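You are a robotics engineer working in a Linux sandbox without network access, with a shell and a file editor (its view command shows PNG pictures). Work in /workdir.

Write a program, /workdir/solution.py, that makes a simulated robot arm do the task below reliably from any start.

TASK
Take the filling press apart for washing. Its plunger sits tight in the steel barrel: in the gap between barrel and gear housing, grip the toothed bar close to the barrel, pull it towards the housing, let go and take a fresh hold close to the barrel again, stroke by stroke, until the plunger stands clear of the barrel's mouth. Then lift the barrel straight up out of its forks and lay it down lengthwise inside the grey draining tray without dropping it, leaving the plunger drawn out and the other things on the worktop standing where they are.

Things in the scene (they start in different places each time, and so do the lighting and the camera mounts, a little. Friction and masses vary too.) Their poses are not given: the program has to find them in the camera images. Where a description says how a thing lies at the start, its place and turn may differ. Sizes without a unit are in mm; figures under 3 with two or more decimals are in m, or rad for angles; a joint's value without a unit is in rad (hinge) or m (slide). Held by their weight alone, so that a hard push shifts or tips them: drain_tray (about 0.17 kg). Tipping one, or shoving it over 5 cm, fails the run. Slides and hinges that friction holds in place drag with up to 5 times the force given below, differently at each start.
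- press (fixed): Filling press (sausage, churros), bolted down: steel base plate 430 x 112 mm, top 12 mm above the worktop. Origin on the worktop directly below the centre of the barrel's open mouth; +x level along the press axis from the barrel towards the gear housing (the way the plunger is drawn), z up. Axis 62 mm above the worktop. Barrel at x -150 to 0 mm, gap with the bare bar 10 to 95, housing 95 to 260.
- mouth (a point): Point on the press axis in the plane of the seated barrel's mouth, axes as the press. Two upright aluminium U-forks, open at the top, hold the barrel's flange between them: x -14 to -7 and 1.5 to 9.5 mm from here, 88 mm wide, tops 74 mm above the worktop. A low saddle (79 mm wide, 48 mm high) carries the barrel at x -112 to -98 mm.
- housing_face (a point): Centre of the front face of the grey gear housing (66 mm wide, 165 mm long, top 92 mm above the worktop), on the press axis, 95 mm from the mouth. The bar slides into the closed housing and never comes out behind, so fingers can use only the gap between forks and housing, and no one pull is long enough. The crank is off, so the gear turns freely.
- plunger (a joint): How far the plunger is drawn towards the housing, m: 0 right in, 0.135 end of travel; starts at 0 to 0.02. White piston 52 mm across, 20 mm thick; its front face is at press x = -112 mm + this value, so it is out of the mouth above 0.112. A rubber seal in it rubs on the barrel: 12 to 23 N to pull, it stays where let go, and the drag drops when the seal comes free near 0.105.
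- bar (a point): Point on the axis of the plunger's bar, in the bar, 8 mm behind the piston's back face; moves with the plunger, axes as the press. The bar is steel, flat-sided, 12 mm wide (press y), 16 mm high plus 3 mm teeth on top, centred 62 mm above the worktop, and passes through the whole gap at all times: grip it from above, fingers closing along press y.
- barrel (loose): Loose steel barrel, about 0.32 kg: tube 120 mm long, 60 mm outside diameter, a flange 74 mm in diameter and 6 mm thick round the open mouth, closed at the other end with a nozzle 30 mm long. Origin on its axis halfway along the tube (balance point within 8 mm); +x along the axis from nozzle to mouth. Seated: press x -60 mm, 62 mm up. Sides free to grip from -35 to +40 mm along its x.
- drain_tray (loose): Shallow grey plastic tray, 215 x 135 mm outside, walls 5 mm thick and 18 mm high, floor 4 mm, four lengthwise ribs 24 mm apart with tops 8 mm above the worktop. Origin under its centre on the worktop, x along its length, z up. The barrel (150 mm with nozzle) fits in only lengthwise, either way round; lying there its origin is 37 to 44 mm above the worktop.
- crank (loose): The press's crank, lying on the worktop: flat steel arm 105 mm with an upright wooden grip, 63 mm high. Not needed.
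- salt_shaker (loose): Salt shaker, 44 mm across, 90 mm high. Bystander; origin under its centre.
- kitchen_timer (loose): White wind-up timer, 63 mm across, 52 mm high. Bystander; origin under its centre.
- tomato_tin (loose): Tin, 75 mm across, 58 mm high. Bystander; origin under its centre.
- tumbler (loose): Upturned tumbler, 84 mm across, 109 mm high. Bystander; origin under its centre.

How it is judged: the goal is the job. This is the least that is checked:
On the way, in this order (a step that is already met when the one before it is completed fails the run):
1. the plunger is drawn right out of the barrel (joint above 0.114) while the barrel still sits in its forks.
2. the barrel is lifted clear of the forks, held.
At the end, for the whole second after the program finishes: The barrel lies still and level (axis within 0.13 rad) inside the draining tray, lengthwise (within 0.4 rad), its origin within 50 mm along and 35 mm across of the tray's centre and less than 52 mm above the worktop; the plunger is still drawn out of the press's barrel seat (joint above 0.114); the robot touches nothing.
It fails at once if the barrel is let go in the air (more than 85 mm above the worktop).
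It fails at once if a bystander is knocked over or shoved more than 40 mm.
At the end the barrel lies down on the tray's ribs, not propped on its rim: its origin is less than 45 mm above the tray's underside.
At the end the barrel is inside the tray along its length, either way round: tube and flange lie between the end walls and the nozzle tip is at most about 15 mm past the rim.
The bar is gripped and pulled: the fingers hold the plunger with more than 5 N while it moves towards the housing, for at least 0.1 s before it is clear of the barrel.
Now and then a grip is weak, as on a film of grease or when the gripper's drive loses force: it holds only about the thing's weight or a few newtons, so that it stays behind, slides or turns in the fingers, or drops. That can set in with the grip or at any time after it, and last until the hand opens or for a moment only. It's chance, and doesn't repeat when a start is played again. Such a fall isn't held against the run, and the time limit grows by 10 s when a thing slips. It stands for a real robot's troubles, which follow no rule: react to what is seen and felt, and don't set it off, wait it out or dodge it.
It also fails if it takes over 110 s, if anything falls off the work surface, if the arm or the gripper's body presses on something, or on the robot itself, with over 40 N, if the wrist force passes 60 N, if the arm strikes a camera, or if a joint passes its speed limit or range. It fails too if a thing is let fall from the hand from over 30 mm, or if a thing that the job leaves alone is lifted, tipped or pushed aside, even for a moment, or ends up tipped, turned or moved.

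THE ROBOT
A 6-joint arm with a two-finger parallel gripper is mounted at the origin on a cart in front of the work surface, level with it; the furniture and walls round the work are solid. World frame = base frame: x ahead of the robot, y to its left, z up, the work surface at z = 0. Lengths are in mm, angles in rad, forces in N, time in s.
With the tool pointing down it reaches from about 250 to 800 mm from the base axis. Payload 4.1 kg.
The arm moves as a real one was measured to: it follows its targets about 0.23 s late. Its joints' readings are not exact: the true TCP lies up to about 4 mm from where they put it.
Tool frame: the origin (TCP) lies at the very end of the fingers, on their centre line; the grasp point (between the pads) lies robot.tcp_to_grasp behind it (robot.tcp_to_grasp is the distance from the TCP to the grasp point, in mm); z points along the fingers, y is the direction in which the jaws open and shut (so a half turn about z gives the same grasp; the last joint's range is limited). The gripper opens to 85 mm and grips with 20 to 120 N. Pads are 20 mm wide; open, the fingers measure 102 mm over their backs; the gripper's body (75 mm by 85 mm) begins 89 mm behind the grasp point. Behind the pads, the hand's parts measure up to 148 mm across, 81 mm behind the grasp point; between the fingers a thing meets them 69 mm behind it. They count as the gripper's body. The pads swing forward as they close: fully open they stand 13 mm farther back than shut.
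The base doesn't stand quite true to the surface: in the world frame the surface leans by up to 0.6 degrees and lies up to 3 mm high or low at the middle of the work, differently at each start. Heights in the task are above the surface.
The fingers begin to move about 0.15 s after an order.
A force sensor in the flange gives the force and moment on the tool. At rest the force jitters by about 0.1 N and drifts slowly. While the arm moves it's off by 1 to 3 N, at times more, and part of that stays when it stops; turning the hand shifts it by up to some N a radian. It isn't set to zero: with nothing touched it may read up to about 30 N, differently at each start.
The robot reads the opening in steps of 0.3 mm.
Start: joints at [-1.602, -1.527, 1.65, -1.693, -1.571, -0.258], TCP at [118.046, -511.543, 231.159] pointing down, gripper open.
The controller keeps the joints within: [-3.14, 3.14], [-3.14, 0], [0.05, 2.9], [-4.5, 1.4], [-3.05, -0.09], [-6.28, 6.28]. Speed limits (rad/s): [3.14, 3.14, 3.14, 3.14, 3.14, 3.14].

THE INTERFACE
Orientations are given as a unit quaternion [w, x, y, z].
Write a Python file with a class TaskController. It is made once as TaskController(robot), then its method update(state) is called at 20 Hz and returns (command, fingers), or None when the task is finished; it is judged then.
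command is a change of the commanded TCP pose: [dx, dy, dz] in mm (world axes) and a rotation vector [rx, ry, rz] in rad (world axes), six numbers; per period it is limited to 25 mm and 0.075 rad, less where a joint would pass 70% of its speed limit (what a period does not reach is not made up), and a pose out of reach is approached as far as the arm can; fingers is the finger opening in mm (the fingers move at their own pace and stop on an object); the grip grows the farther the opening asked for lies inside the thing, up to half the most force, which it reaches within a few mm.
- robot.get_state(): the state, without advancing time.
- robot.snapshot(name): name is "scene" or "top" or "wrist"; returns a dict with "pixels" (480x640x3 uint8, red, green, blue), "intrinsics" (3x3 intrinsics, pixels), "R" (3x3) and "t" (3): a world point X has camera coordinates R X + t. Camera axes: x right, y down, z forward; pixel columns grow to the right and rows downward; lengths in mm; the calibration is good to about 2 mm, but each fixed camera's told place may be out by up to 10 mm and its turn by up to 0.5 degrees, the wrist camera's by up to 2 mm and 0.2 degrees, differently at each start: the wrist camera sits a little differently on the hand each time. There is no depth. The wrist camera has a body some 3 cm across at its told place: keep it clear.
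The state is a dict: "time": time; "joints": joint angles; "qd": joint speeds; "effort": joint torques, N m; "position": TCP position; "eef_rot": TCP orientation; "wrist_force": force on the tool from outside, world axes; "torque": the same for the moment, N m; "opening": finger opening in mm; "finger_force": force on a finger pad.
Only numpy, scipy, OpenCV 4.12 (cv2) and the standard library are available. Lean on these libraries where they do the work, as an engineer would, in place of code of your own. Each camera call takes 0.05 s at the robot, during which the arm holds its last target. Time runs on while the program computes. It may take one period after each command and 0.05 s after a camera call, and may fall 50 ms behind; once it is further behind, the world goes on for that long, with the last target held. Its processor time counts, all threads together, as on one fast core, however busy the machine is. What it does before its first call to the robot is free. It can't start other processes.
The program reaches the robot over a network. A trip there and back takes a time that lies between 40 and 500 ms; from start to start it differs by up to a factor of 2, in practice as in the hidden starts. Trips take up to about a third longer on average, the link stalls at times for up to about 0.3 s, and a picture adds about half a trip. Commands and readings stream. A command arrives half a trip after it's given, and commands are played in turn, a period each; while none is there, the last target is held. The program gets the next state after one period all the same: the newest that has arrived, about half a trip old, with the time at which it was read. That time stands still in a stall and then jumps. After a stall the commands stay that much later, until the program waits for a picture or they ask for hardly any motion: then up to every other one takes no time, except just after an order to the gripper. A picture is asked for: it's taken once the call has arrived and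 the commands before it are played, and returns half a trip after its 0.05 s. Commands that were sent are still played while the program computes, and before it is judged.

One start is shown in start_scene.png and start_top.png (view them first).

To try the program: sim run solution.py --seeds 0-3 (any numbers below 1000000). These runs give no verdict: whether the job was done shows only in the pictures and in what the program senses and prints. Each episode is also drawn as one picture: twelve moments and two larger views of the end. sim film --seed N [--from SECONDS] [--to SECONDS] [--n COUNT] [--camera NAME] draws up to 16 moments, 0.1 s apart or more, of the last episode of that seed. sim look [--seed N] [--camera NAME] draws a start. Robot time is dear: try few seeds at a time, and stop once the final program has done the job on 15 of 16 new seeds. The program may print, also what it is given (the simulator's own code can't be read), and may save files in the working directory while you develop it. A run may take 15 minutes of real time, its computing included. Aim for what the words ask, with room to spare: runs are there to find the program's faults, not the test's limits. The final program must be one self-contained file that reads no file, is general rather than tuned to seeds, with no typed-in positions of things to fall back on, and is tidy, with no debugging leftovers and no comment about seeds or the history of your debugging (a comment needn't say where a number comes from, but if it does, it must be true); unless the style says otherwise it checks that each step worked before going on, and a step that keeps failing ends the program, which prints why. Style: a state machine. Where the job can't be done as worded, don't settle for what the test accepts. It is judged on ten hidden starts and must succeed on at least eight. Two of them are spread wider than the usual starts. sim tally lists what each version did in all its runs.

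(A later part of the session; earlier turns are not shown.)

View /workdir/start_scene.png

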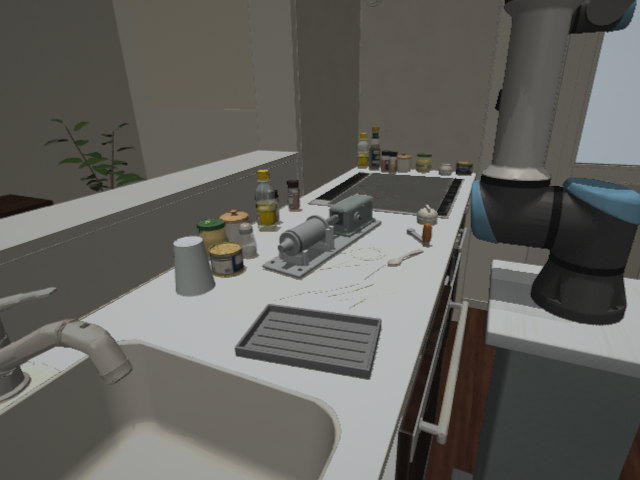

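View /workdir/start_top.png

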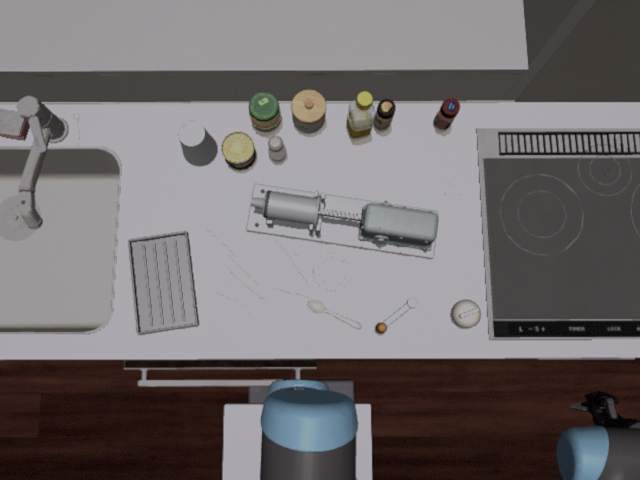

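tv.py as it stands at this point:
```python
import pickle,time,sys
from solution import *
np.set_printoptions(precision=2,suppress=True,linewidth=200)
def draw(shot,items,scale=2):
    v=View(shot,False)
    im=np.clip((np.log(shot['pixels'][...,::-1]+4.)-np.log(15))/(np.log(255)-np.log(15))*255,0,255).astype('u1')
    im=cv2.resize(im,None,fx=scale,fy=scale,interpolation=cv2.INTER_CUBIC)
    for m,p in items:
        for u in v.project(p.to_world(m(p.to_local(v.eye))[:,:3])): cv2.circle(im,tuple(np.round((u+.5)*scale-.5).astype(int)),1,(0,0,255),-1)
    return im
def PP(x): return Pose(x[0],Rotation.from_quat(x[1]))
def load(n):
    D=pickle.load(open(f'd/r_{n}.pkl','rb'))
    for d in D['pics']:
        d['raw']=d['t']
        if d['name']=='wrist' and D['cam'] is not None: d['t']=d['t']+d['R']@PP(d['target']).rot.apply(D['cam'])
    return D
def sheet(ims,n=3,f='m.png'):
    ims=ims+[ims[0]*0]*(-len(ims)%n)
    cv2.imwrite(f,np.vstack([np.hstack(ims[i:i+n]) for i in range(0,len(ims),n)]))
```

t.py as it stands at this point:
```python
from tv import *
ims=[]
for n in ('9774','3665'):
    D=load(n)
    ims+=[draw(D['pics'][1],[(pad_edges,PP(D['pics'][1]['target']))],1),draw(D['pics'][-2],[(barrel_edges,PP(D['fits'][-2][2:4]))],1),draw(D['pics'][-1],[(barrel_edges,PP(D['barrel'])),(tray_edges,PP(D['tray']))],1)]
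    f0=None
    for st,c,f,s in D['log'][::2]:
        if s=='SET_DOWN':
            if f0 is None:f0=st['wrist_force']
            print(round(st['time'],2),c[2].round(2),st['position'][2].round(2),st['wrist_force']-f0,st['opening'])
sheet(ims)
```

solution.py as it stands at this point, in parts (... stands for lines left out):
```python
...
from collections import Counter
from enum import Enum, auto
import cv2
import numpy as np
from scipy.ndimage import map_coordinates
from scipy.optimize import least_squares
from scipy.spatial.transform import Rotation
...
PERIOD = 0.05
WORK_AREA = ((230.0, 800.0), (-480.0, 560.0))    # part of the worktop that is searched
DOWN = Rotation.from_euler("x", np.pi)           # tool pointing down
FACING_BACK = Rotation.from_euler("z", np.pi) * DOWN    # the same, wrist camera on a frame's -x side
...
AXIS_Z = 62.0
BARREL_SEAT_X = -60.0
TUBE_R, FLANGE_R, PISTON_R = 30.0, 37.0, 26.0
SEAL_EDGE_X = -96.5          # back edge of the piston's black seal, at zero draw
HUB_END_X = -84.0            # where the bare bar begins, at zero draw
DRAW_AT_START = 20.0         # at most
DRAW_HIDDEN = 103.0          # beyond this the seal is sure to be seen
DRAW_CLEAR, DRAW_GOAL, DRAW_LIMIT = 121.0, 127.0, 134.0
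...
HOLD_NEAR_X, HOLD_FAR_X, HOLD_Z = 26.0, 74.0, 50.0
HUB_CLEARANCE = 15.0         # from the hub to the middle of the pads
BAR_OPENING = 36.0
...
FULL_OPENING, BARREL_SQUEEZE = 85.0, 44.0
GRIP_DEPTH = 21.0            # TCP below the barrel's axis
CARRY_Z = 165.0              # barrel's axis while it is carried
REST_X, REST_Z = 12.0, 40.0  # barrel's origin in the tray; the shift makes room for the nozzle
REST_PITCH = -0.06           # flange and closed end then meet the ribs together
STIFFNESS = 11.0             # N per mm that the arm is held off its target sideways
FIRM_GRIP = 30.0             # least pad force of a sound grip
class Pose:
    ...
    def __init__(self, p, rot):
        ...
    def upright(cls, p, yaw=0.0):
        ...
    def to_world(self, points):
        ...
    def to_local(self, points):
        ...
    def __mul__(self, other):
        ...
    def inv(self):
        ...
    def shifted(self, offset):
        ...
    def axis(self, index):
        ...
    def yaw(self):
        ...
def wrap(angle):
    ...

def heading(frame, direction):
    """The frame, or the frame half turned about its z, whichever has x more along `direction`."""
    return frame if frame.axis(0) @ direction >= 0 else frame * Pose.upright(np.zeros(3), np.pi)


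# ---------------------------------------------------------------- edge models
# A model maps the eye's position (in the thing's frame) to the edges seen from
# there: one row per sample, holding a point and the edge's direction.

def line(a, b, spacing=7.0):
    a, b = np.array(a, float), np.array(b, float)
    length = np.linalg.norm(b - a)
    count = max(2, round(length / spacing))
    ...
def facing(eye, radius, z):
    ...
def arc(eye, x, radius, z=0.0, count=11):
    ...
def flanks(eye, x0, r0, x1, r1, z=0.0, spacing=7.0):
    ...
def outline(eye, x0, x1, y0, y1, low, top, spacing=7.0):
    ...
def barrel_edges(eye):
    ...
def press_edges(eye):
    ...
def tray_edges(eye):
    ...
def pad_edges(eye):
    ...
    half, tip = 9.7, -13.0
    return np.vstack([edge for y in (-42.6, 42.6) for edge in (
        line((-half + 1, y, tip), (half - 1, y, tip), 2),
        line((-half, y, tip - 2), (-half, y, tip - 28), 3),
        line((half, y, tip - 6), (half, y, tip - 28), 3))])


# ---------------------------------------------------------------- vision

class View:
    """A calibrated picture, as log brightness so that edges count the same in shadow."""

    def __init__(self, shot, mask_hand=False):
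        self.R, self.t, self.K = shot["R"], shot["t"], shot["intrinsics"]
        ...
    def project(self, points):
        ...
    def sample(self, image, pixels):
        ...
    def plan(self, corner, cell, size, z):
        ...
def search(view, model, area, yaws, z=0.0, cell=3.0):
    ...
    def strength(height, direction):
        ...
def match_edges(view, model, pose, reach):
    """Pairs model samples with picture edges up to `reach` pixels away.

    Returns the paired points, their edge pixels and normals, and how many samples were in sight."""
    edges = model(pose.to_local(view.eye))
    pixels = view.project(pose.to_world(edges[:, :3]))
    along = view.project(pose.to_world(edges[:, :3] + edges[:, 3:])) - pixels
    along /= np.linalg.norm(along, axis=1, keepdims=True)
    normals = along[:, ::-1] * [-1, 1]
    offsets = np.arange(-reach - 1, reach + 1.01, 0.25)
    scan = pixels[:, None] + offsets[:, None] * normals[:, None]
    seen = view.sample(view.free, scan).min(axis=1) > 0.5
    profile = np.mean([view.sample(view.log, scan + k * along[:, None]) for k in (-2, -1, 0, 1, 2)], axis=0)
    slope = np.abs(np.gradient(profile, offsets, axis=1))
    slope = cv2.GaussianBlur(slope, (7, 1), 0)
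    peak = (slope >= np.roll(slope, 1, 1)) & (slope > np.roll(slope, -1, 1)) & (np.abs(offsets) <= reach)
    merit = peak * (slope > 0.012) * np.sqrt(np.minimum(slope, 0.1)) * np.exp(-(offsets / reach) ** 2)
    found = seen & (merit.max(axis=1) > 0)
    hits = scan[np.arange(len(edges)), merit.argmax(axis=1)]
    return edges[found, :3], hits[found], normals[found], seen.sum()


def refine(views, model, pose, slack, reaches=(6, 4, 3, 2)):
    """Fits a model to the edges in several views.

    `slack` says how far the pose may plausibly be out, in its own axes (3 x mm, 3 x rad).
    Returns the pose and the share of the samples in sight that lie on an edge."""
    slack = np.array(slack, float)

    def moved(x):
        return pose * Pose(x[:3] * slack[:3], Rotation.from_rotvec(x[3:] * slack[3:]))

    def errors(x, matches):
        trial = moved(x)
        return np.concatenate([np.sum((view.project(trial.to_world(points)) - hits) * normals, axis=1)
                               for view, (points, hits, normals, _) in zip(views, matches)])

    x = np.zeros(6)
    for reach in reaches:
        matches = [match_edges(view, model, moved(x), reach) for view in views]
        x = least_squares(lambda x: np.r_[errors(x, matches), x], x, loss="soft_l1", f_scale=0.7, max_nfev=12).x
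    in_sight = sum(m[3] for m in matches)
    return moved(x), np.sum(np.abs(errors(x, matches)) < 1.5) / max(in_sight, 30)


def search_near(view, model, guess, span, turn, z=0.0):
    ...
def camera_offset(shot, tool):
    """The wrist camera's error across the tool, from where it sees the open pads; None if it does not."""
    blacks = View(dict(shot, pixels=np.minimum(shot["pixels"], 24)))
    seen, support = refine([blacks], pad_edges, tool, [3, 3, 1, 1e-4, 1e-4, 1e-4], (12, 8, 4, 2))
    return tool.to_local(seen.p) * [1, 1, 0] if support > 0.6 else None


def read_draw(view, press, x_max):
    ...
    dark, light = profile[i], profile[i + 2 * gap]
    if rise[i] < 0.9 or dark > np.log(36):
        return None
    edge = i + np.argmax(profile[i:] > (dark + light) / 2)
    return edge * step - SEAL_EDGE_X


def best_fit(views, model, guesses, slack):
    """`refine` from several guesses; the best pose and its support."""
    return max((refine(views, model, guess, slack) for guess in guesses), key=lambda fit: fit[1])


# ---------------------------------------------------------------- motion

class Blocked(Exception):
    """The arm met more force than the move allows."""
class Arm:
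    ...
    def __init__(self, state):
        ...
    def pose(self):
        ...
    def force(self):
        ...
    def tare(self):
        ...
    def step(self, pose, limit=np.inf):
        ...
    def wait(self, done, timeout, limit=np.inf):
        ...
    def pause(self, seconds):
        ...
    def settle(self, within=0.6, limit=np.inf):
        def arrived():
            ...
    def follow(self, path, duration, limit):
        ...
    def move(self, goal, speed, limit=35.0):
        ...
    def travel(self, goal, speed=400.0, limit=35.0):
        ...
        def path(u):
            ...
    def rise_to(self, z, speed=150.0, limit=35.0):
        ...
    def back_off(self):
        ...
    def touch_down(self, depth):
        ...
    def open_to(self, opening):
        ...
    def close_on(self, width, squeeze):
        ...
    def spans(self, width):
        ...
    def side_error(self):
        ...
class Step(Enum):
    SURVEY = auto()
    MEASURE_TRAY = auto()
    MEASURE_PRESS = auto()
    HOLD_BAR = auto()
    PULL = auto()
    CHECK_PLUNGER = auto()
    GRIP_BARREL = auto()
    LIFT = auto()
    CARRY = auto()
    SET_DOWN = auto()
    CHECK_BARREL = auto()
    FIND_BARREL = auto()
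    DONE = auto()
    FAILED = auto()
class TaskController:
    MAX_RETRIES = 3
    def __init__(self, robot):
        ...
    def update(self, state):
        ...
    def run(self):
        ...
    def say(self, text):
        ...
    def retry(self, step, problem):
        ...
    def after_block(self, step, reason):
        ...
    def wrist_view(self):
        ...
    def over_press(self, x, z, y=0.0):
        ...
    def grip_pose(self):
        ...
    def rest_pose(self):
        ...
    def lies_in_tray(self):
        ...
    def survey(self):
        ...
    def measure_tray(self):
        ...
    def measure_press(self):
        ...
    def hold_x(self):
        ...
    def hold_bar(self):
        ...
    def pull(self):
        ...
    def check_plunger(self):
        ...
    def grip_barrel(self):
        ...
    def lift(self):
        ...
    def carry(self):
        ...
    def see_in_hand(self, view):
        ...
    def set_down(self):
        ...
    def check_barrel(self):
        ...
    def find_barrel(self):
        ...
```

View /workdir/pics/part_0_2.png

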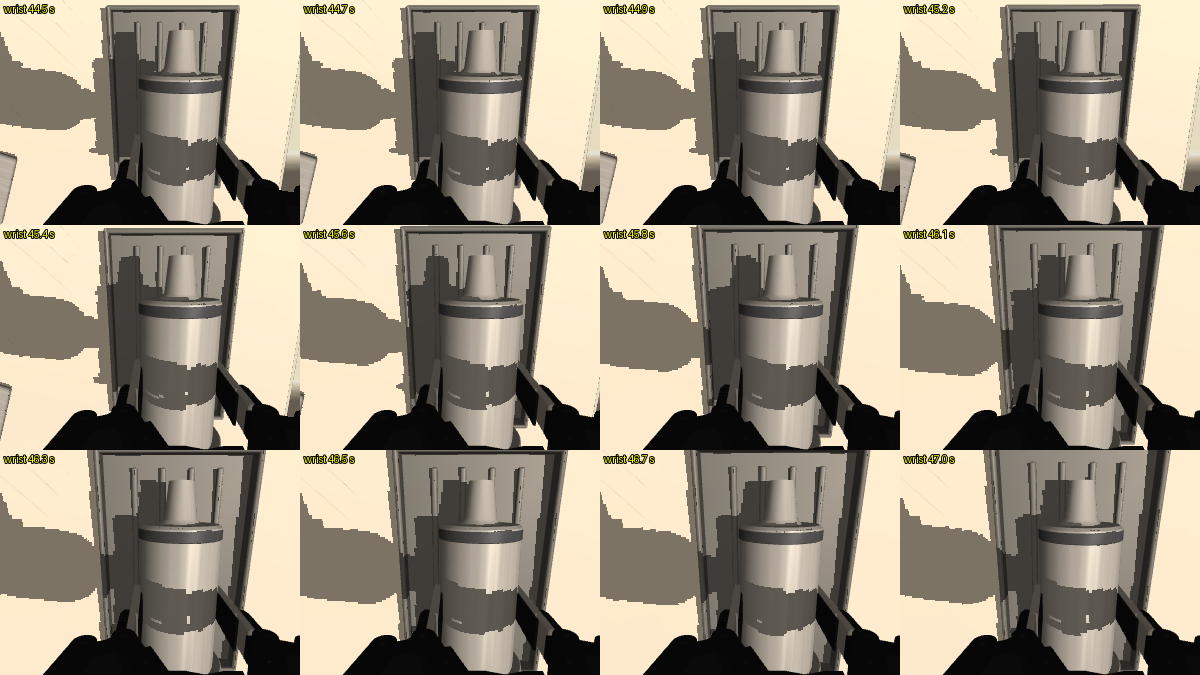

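```bash
cd /workdir; cat > t.py <<'E'
from tv import *
import solution as S
# plan views of in-hand barrel and of the tray for measuring
D=load('9774'); ims=[]
d=D['pics'][-2]; v=View(d); B=PP(D['fits'][-2][2:4])
def bp(v,F,uv,z):
    r=v.R.T@np.linalg.solve(v.K,np.r_[uv,1]); o=F.to_local(v.eye); r=F.rot.inv().apply(r); return o+r*(z-o[2])/r[2]
for n,uv,z in (('tipL',(1008-640,61),1),('tipR',(1065-640,61),-1),('tiptop',(1036-640,60),8),('nL',(1001-640,135),1.5),('nR',(1072-640,135),-1.5),('bandL',(941.5-640,180),4),('bandR',(1131-640,180),-4),('b0',(1036-640,181),30.7),('b1',(1036-640,206),30.7)): print(n,bp(v,B,uv,z))
T=PP(D['tray'])
for n in ('9774','3665'):
  D=load(n);T=PP(D['tray'])
  for d in D['pics'][1:3]:
    v=View(d); ys=np.arange(-80,80,.2); xs=np.arange(-120,120,.4)
    X,Y=np.meshgrid(xs,ys,indexing='ij'); im=v.sample(v.log,v.project(T.to_world(np.c_[X.ravel(),Y.ravel(),0*X.ravel()+7]))).reshape(X.shape)
    im=np.clip((im-3.2)/2.3*255,0,255).astype('u1')
    for y in (-36,-12,12,36): im[300:310,int((y+80)*5)]=255
    ims.append(im)
sheet(ims,2)
def tool(s): return Pose(s['st']['position'],Rotation.from_quat(s['st']['eef_rot'],scalar_first=True))
shots=[dict(d,t=d['raw']) for n in ('9774','3665') for d in (lambda P:P[1:3]+P[-1:])(load(n)['pics'])]+[pickle.load(open('d/p2.pkl','rb'))[0][i] for i in (1,2,-1)]
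for d in shots:
    T=tool(d); r,a=best_fit([View(d)],pad_edges,[T*Pose.upright([x,y,-2.5]) for x in (-2,2) for y in (-1.5,1.5)],[3,3,1,1e-4,1e-4,1e-4]); print(T.to_local(r.p),a,camera_offset(d,T))
E
python3 t.py
```

View /workdir/m.png

```text
tipL [-89.1   -9.23   1.  ]
tipR [-89.32   8.96  -1.  ]
tiptop [-88.79  -1.43   8.  ]
nL [-66.45 -11.     1.5 ]
nR [-66.35  12.54  -1.5 ]
bandL [-52.19 -30.22   4.  ]
bandR [-51.24  34.    -4.  ]
b0 [-55.6   -3.32  30.7 ]
b1 [-48.7   -3.06  30.7 ]
[-1.26 -0.22 -3.47] 0.94 [-1.69  0.16 -0.  ]
[ 1.32 -1.97 -9.19] 0.86 [-1.69  0.7  -0.  ]
[-2.16  0.74 -2.69] 0.84 [-1.71  0.54 -0.  ]
[ 0.24 -1.51 -1.64] 0.74 None
[-1.02 -0.97 -1.3 ] 0.8 None
[-0.57 -1.33 -2.35] 0.82 None
[-1.9  -1.01 -5.88] 0.9 [ 0.78  0.48 -0.  ]
[ 1.32  0.64 -1.54] 0.98 [ 0.85  0.49 -0.  ]
[ 1.31  0.64 -1.52] 0.94 [ 0.86  0.48 -0.  ]
```

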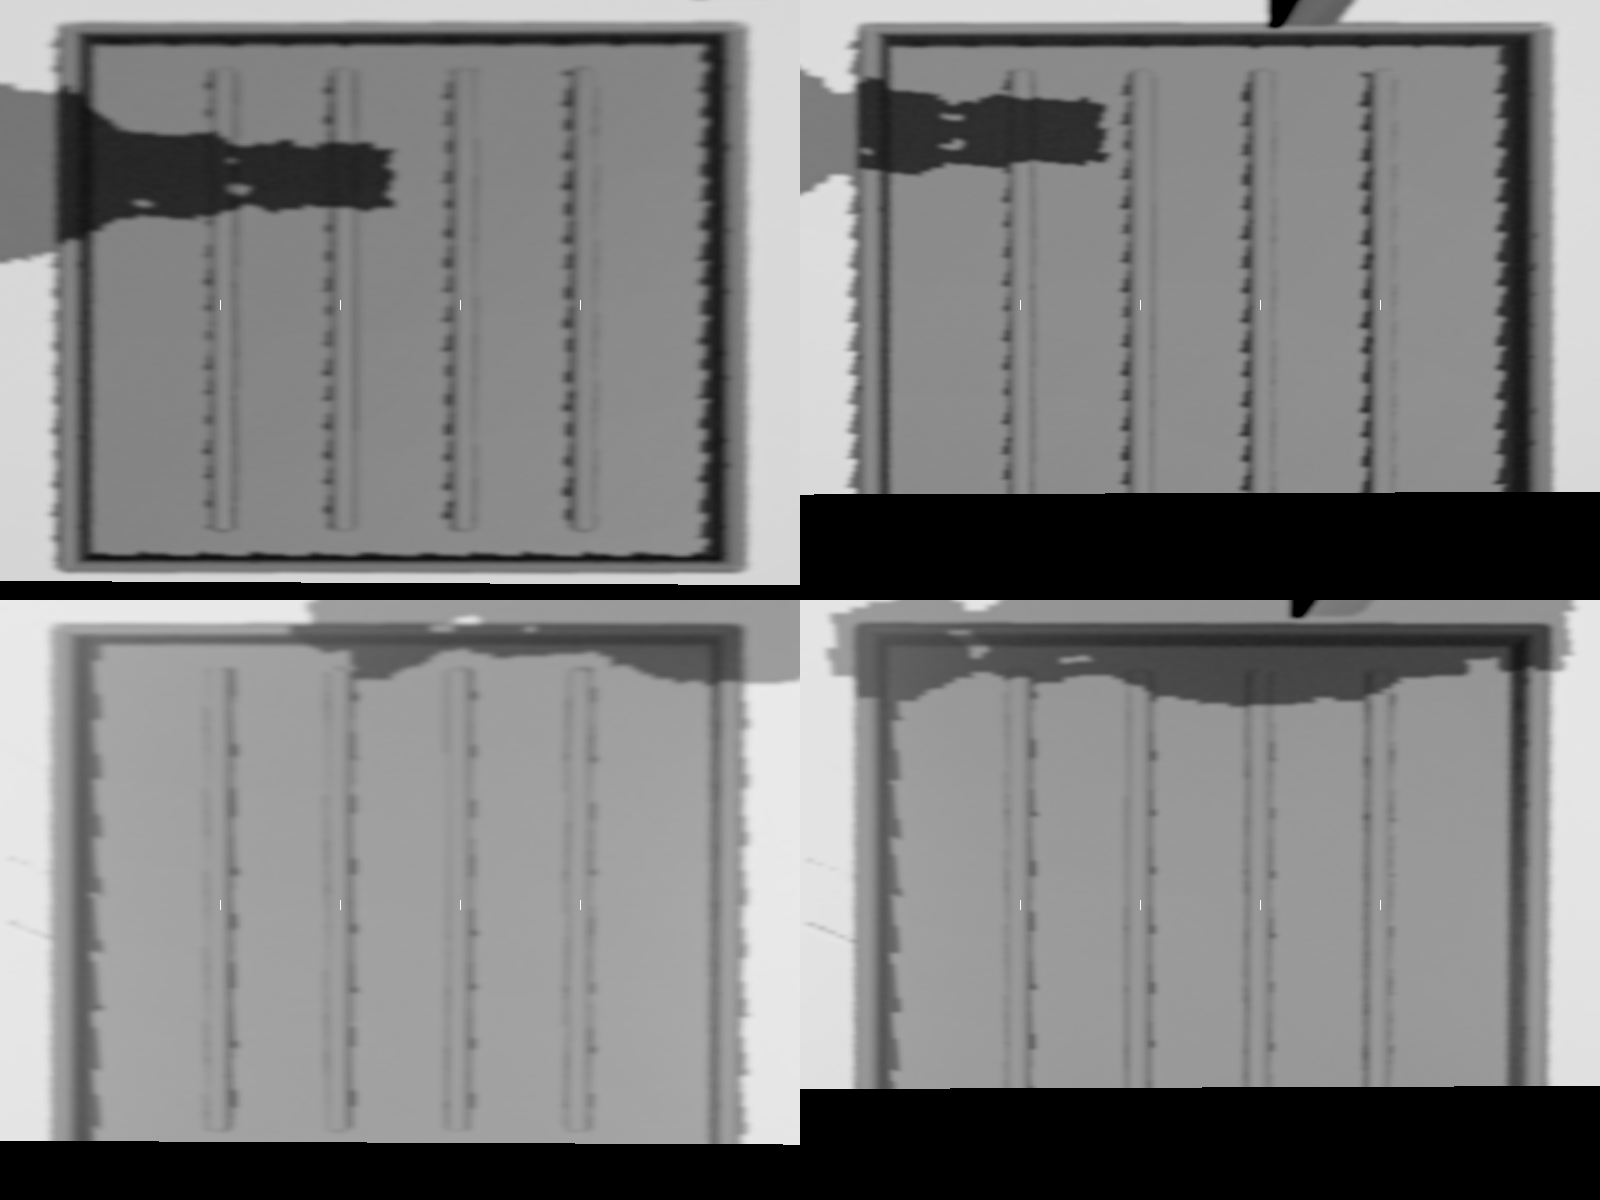

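```bash
cd /workdir; python3 - <<'E'
s=open('solution.py').read()
a=s.index('# A model maps'); b=s.index('# ---------------------------------------------------------------- vision')
s=s[:a]+'''# A model maps the eye's position (in the thing's frame) to the edges seen from there: one row
# per sample, holding a point, the edge's direction and the way to its darker side (0 if unknown).

def line(a, b, spacing=7.0, dark=(0, 0, 0)):
    a, b = np.array(a, float), np.array(b, float)
    length = np.linalg.norm(b - a)
    count = max(2, round(length / spacing))
    points = a + np.outer((np.arange(count) + 0.5) / count, b - a)
    return np.hstack([points, np.tile([*(b - a) / length, *dark], (count, 1))])


def facing(eye, radius):
    """Bearing of the eye round a cylinder on the x axis, and half the angle of it that the eye sees."""
    return np.arctan2(eye[2], eye[1]), np.arccos(min(1.0, radius / np.hypot(eye[1], eye[2])))


def arc(eye, x, radius, count=11, dark_x=0):
    """The part of a circle round the x axis that faces the eye."""
    bearing, half = facing(eye, radius)
    a = bearing + 0.85 * half * np.linspace(-1, 1, count)
    return np.column_stack(np.broadcast_arrays(x, radius * np.cos(a), radius * np.sin(a),
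                                               0, -np.sin(a), np.cos(a), dark_x, 0, 0))


def flanks(eye, x0, r0, x1, r1, spacing=7.0):
    """The two silhouette lines of a cylinder or slim cone on the x axis."""
    bearing, half = facing(eye, (r0 + r1) / 2)
    return np.vstack([line((x0, r0 * np.cos(a), r0 * np.sin(a)), (x1, r1 * np.cos(a), r1 * np.sin(a)), spacing)
                      for a in (bearing - half, bearing + half)])


def outline(eye, x0, x1, y0, y1, low, top, spacing=7.0, dark_inside=False):
    """Silhouette of a flat box: the foot of each side that is seen, else its top."""
    sides = [((x0, y0), (x1, y0), eye[1] < y0, (0, 1, 0)), ((x0, y1), (x1, y1), eye[1] > y1, (0, -1, 0)),
             ((x0, y0), (x0, y1), eye[0] < x0, (1, 0, 0)), ((x1, y0), (x1, y1), eye[0] > x1, (-1, 0, 0))]
    return np.vstack([line((*a, low if seen else top), (*b, low if seen else top), spacing,
                           np.multiply(inward, dark_inside)) for a, b, seen, inward in sides])


def barrel_edges(eye):
    """Tube, nozzle, flange and the dark band near the closed end."""
    band_r = TUBE_R + 0.8
    return np.vstack([flanks(eye, -46, TUBE_R, 50, TUBE_R),
                      flanks(eye, -89, 9.0, -70, 11.3, 4), arc(eye, -90, 8.7, 5),
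                      flanks(eye, -55, band_r, -49, band_r, 2),
                      arc(eye, -55.5, band_r, 13, dark_x=1), arc(eye, -48.8, band_r, 13, dark_x=-1),
                      arc(eye, 54, FLANGE_R), arc(eye, 60, FLANGE_R)])


def press_edges(eye):
    """Base plate, seated barrel, housing, bar and fork tops."""
    seat = np.array([BARREL_SEAT_X, 0, AXIS_Z])
    barrel = barrel_edges(eye - seat)
    barrel[:, :3] += seat
    parts = [outline(eye, -159.5, 270.5, -56, 56, 1, 11, 10), barrel,
             line((97, -40, 14), (97, 40, 14)), line((260, -24, 80), (260, 24, 80))]
    for s in (-1, 1):
        parts += [line((14, 6 * s, 70), (90, 6 * s, 70)), line((108, 33 * s, 80), (248, 33 * s, 80), 10)]
        parts += [line((x, 31 * s, z), (x, 43 * s, z), 4) for x, z in ((-14, 70), (-7, 70), (1.5, 72), (9.5, 72))]
    return np.vstack(parts)


def tray_edges(eye):
    """Both edges of the rim and both sides of each rib."""
    ribs = [line((-88, y + 2.0 * s, 7), (88, y + 2.0 * s, 7), 20, (0, s, 0))
            for y in (-36, -12, 12, 36) for s in (-1, 1)]
    return np.vstack([outline(eye, -107.5, 107.5, -67.5, 67.5, 0, 17, dark_inside=True),
                      outline(eye, -102.7, 102.7, -62.7, 62.7, 17.5, 17.5, dark_inside=True), *ribs])


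def pad_edges(eye):
    """Outline of the black faces of the fully open pads, in the tool frame."""
    half, tip = 9.7, -15.5
    return np.vstack([edge for y in (-42.6, 42.6) for edge in (
        line((-half + 1, y, tip), (half - 1, y, tip), 2, (0, 0, -1)),
        line((-half, y, tip - 2), (-half, y, tip - 28), 3, (1, 0, 0)),
        line((half, y, tip - 6), (half, y, tip - 28), 3, (-1, 0, 0)))])


'''+s[b:]
s=s.replace("edges[:, :3] + edges[:, 3:])) - pixels","edges[:, :3] + edges[:, 3:6])) - pixels")
s=s.replace('''    offsets = np.arange(-reach''','''    darker = np.sum((view.project(pose.to_world(edges[:, :3] + edges[:, 6:])) - pixels) * normals, axis=1)
    polarity = (np.sign(darker) * edges[:, 6:].any(axis=1))[:, None]
    offsets = np.arange(-reach''')
s=s.replace('''    slope = np.abs(np.gradient(profile, offsets, axis=1))
    slope = cv2.GaussianBlur(slope, (7, 1), 0)
''','''    slope = cv2.GaussianBlur(np.gradient(profile, offsets, axis=1), (7, 1), 0)
    slope = np.where(polarity == 0, np.abs(slope), np.maximum(0, -polarity * slope))
''')
s=s.replace("np.sum(np.abs(errors(x, matches)) < 1.5) / max(in_sight, 30)","np.sum(np.exp(-(errors(x, matches) / 1.5) ** 2)) / max(in_sight, 30)")
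s=s.replace("Returns the pose and the share of the samples in sight that lie on an edge.","Returns the pose and its support: about the share of the samples in sight that lie on an edge.")
s=s.replace("[3, 3, 1, 1e-4, 1e-4, 1e-4], (12, 8, 4, 2))","[3, 3, 0.3, 1e-4, 1e-4, 1e-4], (12, 8, 4, 2))").replace("if support > 0.6 else None","if support > 0.35 else None")
s=s.replace('''def best_fit(views, model, guesses, slack):
    """`refine` from several guesses; the best pose and its support."""
    return max((refine(views, model, guess, slack) for guess in guesses), key=lambda fit: fit[1])
''','''def best_fit(views, model, guesses, *settings):
    """`refine` from several guesses; the best pose and its support."""
    return max((refine(views, model, guess, *settings) for guess in guesses), key=lambda fit: fit[1])
''')
open('solution.py','w').write(s)
E
cat > t.py <<'E'
from tv import *
import solution as S
def tool(s): return Pose(s['st']['position'],Rotation.from_quat(s['st']['eef_rot'],scalar_first=True))
shots=[dict(d,t=d['raw']) for n in ('9774','3665') for d in (lambda P:P[1:3]+P[-1:])(load(n)['pics'])]+[pickle.load(open('d/p2.pkl','rb'))[0][i] for i in (1,2,-1)]
for d in shots: print(camera_offset(d,tool(d)))
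ims=[]
for n in ('9774','3665'):
    D=load(n);T=PP(D['tray']);P=D['pics']
    if D['cam'] is None:
        c=camera_offset(P[1],tool(P[1]))
        for d in P[1:]: d['t']=d['t']+d['R']@PP(d['target']).rot.apply(c)
    V=[View(d,True) for d in P[1:3]]
    for z in (-9,-6,-3,0,3,6):
        g,a=search_near(V[0],tray_edges,T,6,1.5,T.p[2]+z); r,b=refine(V,tray_edges,g,[5,5,4,.002,.002,.03]); print(z,r.p,round(a,2),round(b,2))
    ims.append(draw(P[2],[(tray_edges,r)]))
    r,b=refine([View(d,True) for d in P[3:5]],press_edges,PP(D['press']),[5,5,4,.003,.003,.03]);print('press',r.p,b)
    v=View(P[-2],True); E=PP(P[-2]['target'])*Pose([0,0,-21],FACING_BACK).inv()
    for pitch in (0,-.1,.1,.2):
      for x in (0,5):
        t=time.process_time()
        r,b=refine([v],barrel_edges,E*Pose([x,0,0],Rotation.from_euler('y',pitch)),[5,1.5,2,1e-3,.05,.01],(14,8,4,2)); print(pitch,x,E.to_local(r.p),(E.rot.inv()*r.rot).as_rotvec(),round(b,2),round(time.process_time()-t,3))
        if pitch==0 and x==0: ims.append(draw(P[-2],[(barrel_edges,r)]))
sheet([i[:800,300:1200] for i in ims],2)
E
python3 t.py
```

View /workdir/m.png

```text
[-1.71  0.17 -0.  ]
[-1.69  0.69 -0.  ]
[-1.71  0.55 -0.  ]
[-2.21 -1.71  0.  ]
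[-1.67 -1.09  0.  ]
[-1.16 -1.33 -0.  ]
[0.8  0.45 0.  ]
[0.88 0.46 0.  ]
[0.86 0.45 0.  ]
-9 [491.83 292.32   6.  ] 0.98 0.86
-6 [491.83 292.33   6.  ] 0.98 0.86
-3 [491.83 292.33   6.02] 0.98 0.86
0 [491.83 292.33   6.01] 0.98 0.86
3 [491.83 292.32   6.01] 0.98 0.86
6 [491.83 292.33   6.02] 0.98 0.86
press [476.09 -30.48   5.03] 0.7513815388319778
0 0 [0.56 0.29 0.31] [-0.   -0.02  0.  ] 0.72 0.022
0 5 [ 4.49  0.55 -0.51] [0.   0.04 0.01] 0.54 0.027
-0.1 0 [0.6  0.29 0.14] [-0.   -0.03  0.  ] 0.71 0.023
-0.1 5 [0.6  0.29 0.14] [-0.   -0.03  0.  ] 0.72 0.025
0.1 0 [0.37 0.12 0.66] [-0.   -0.02 -0.  ] 0.69 0.026
0.1 5 [6.75 0.47 0.5 ] [0.   0.05 0.  ] 0.38 0.027
0.2 0 [0.68 0.65 0.82] [0.   0.12 0.01] 0.46 0.022
0.2 5 [ 6.43  1.12 -0.78] [0.   0.16 0.02] 0.35 0.024
-9 [430.87 191.03   1.91] 0.84 0.85
-6 [430.88 191.03   1.92] 0.84 0.85
-3 [430.87 191.03   1.91] 0.83 0.85
0 [430.88 191.03   1.92] 0.83 0.85
3 [430.88 191.03   1.93] 0.83 0.85
6 [430.88 191.03   1.93] 0.83 0.85
press [601.01 -93.19   1.57] 0.7772791657666435
0 0 [-1.88  0.48  0.69] [ 0.   -0.02 -0.01] 0.76 0.025
0 5 [ 4.23  0.5  -0.23] [-0.   -0.02  0.  ] 0.49 0.024
-0.1 0 [-1.88  0.49  0.68] [ 0.   -0.02 -0.01] 0.75 0.021
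-0.1 5 [-1.84  0.47  0.71] [ 0.   -0.03 -0.01] 0.76 0.023
0.1 0 [-1.79  1.15  1.53] [0.   0.12 0.01] 0.47 0.025
0.1 5 [ 5.01  1.17 -1.16] [0.   0.09 0.02] 0.43 0.024
0.2 0 [-0.29  1.52 -0.18] [0.   0.17 0.02] 0.43 0.025
0.2 5 [ 6.81  1.99 -2.14] [0.   0.23 0.04] 0.41 0.037
```

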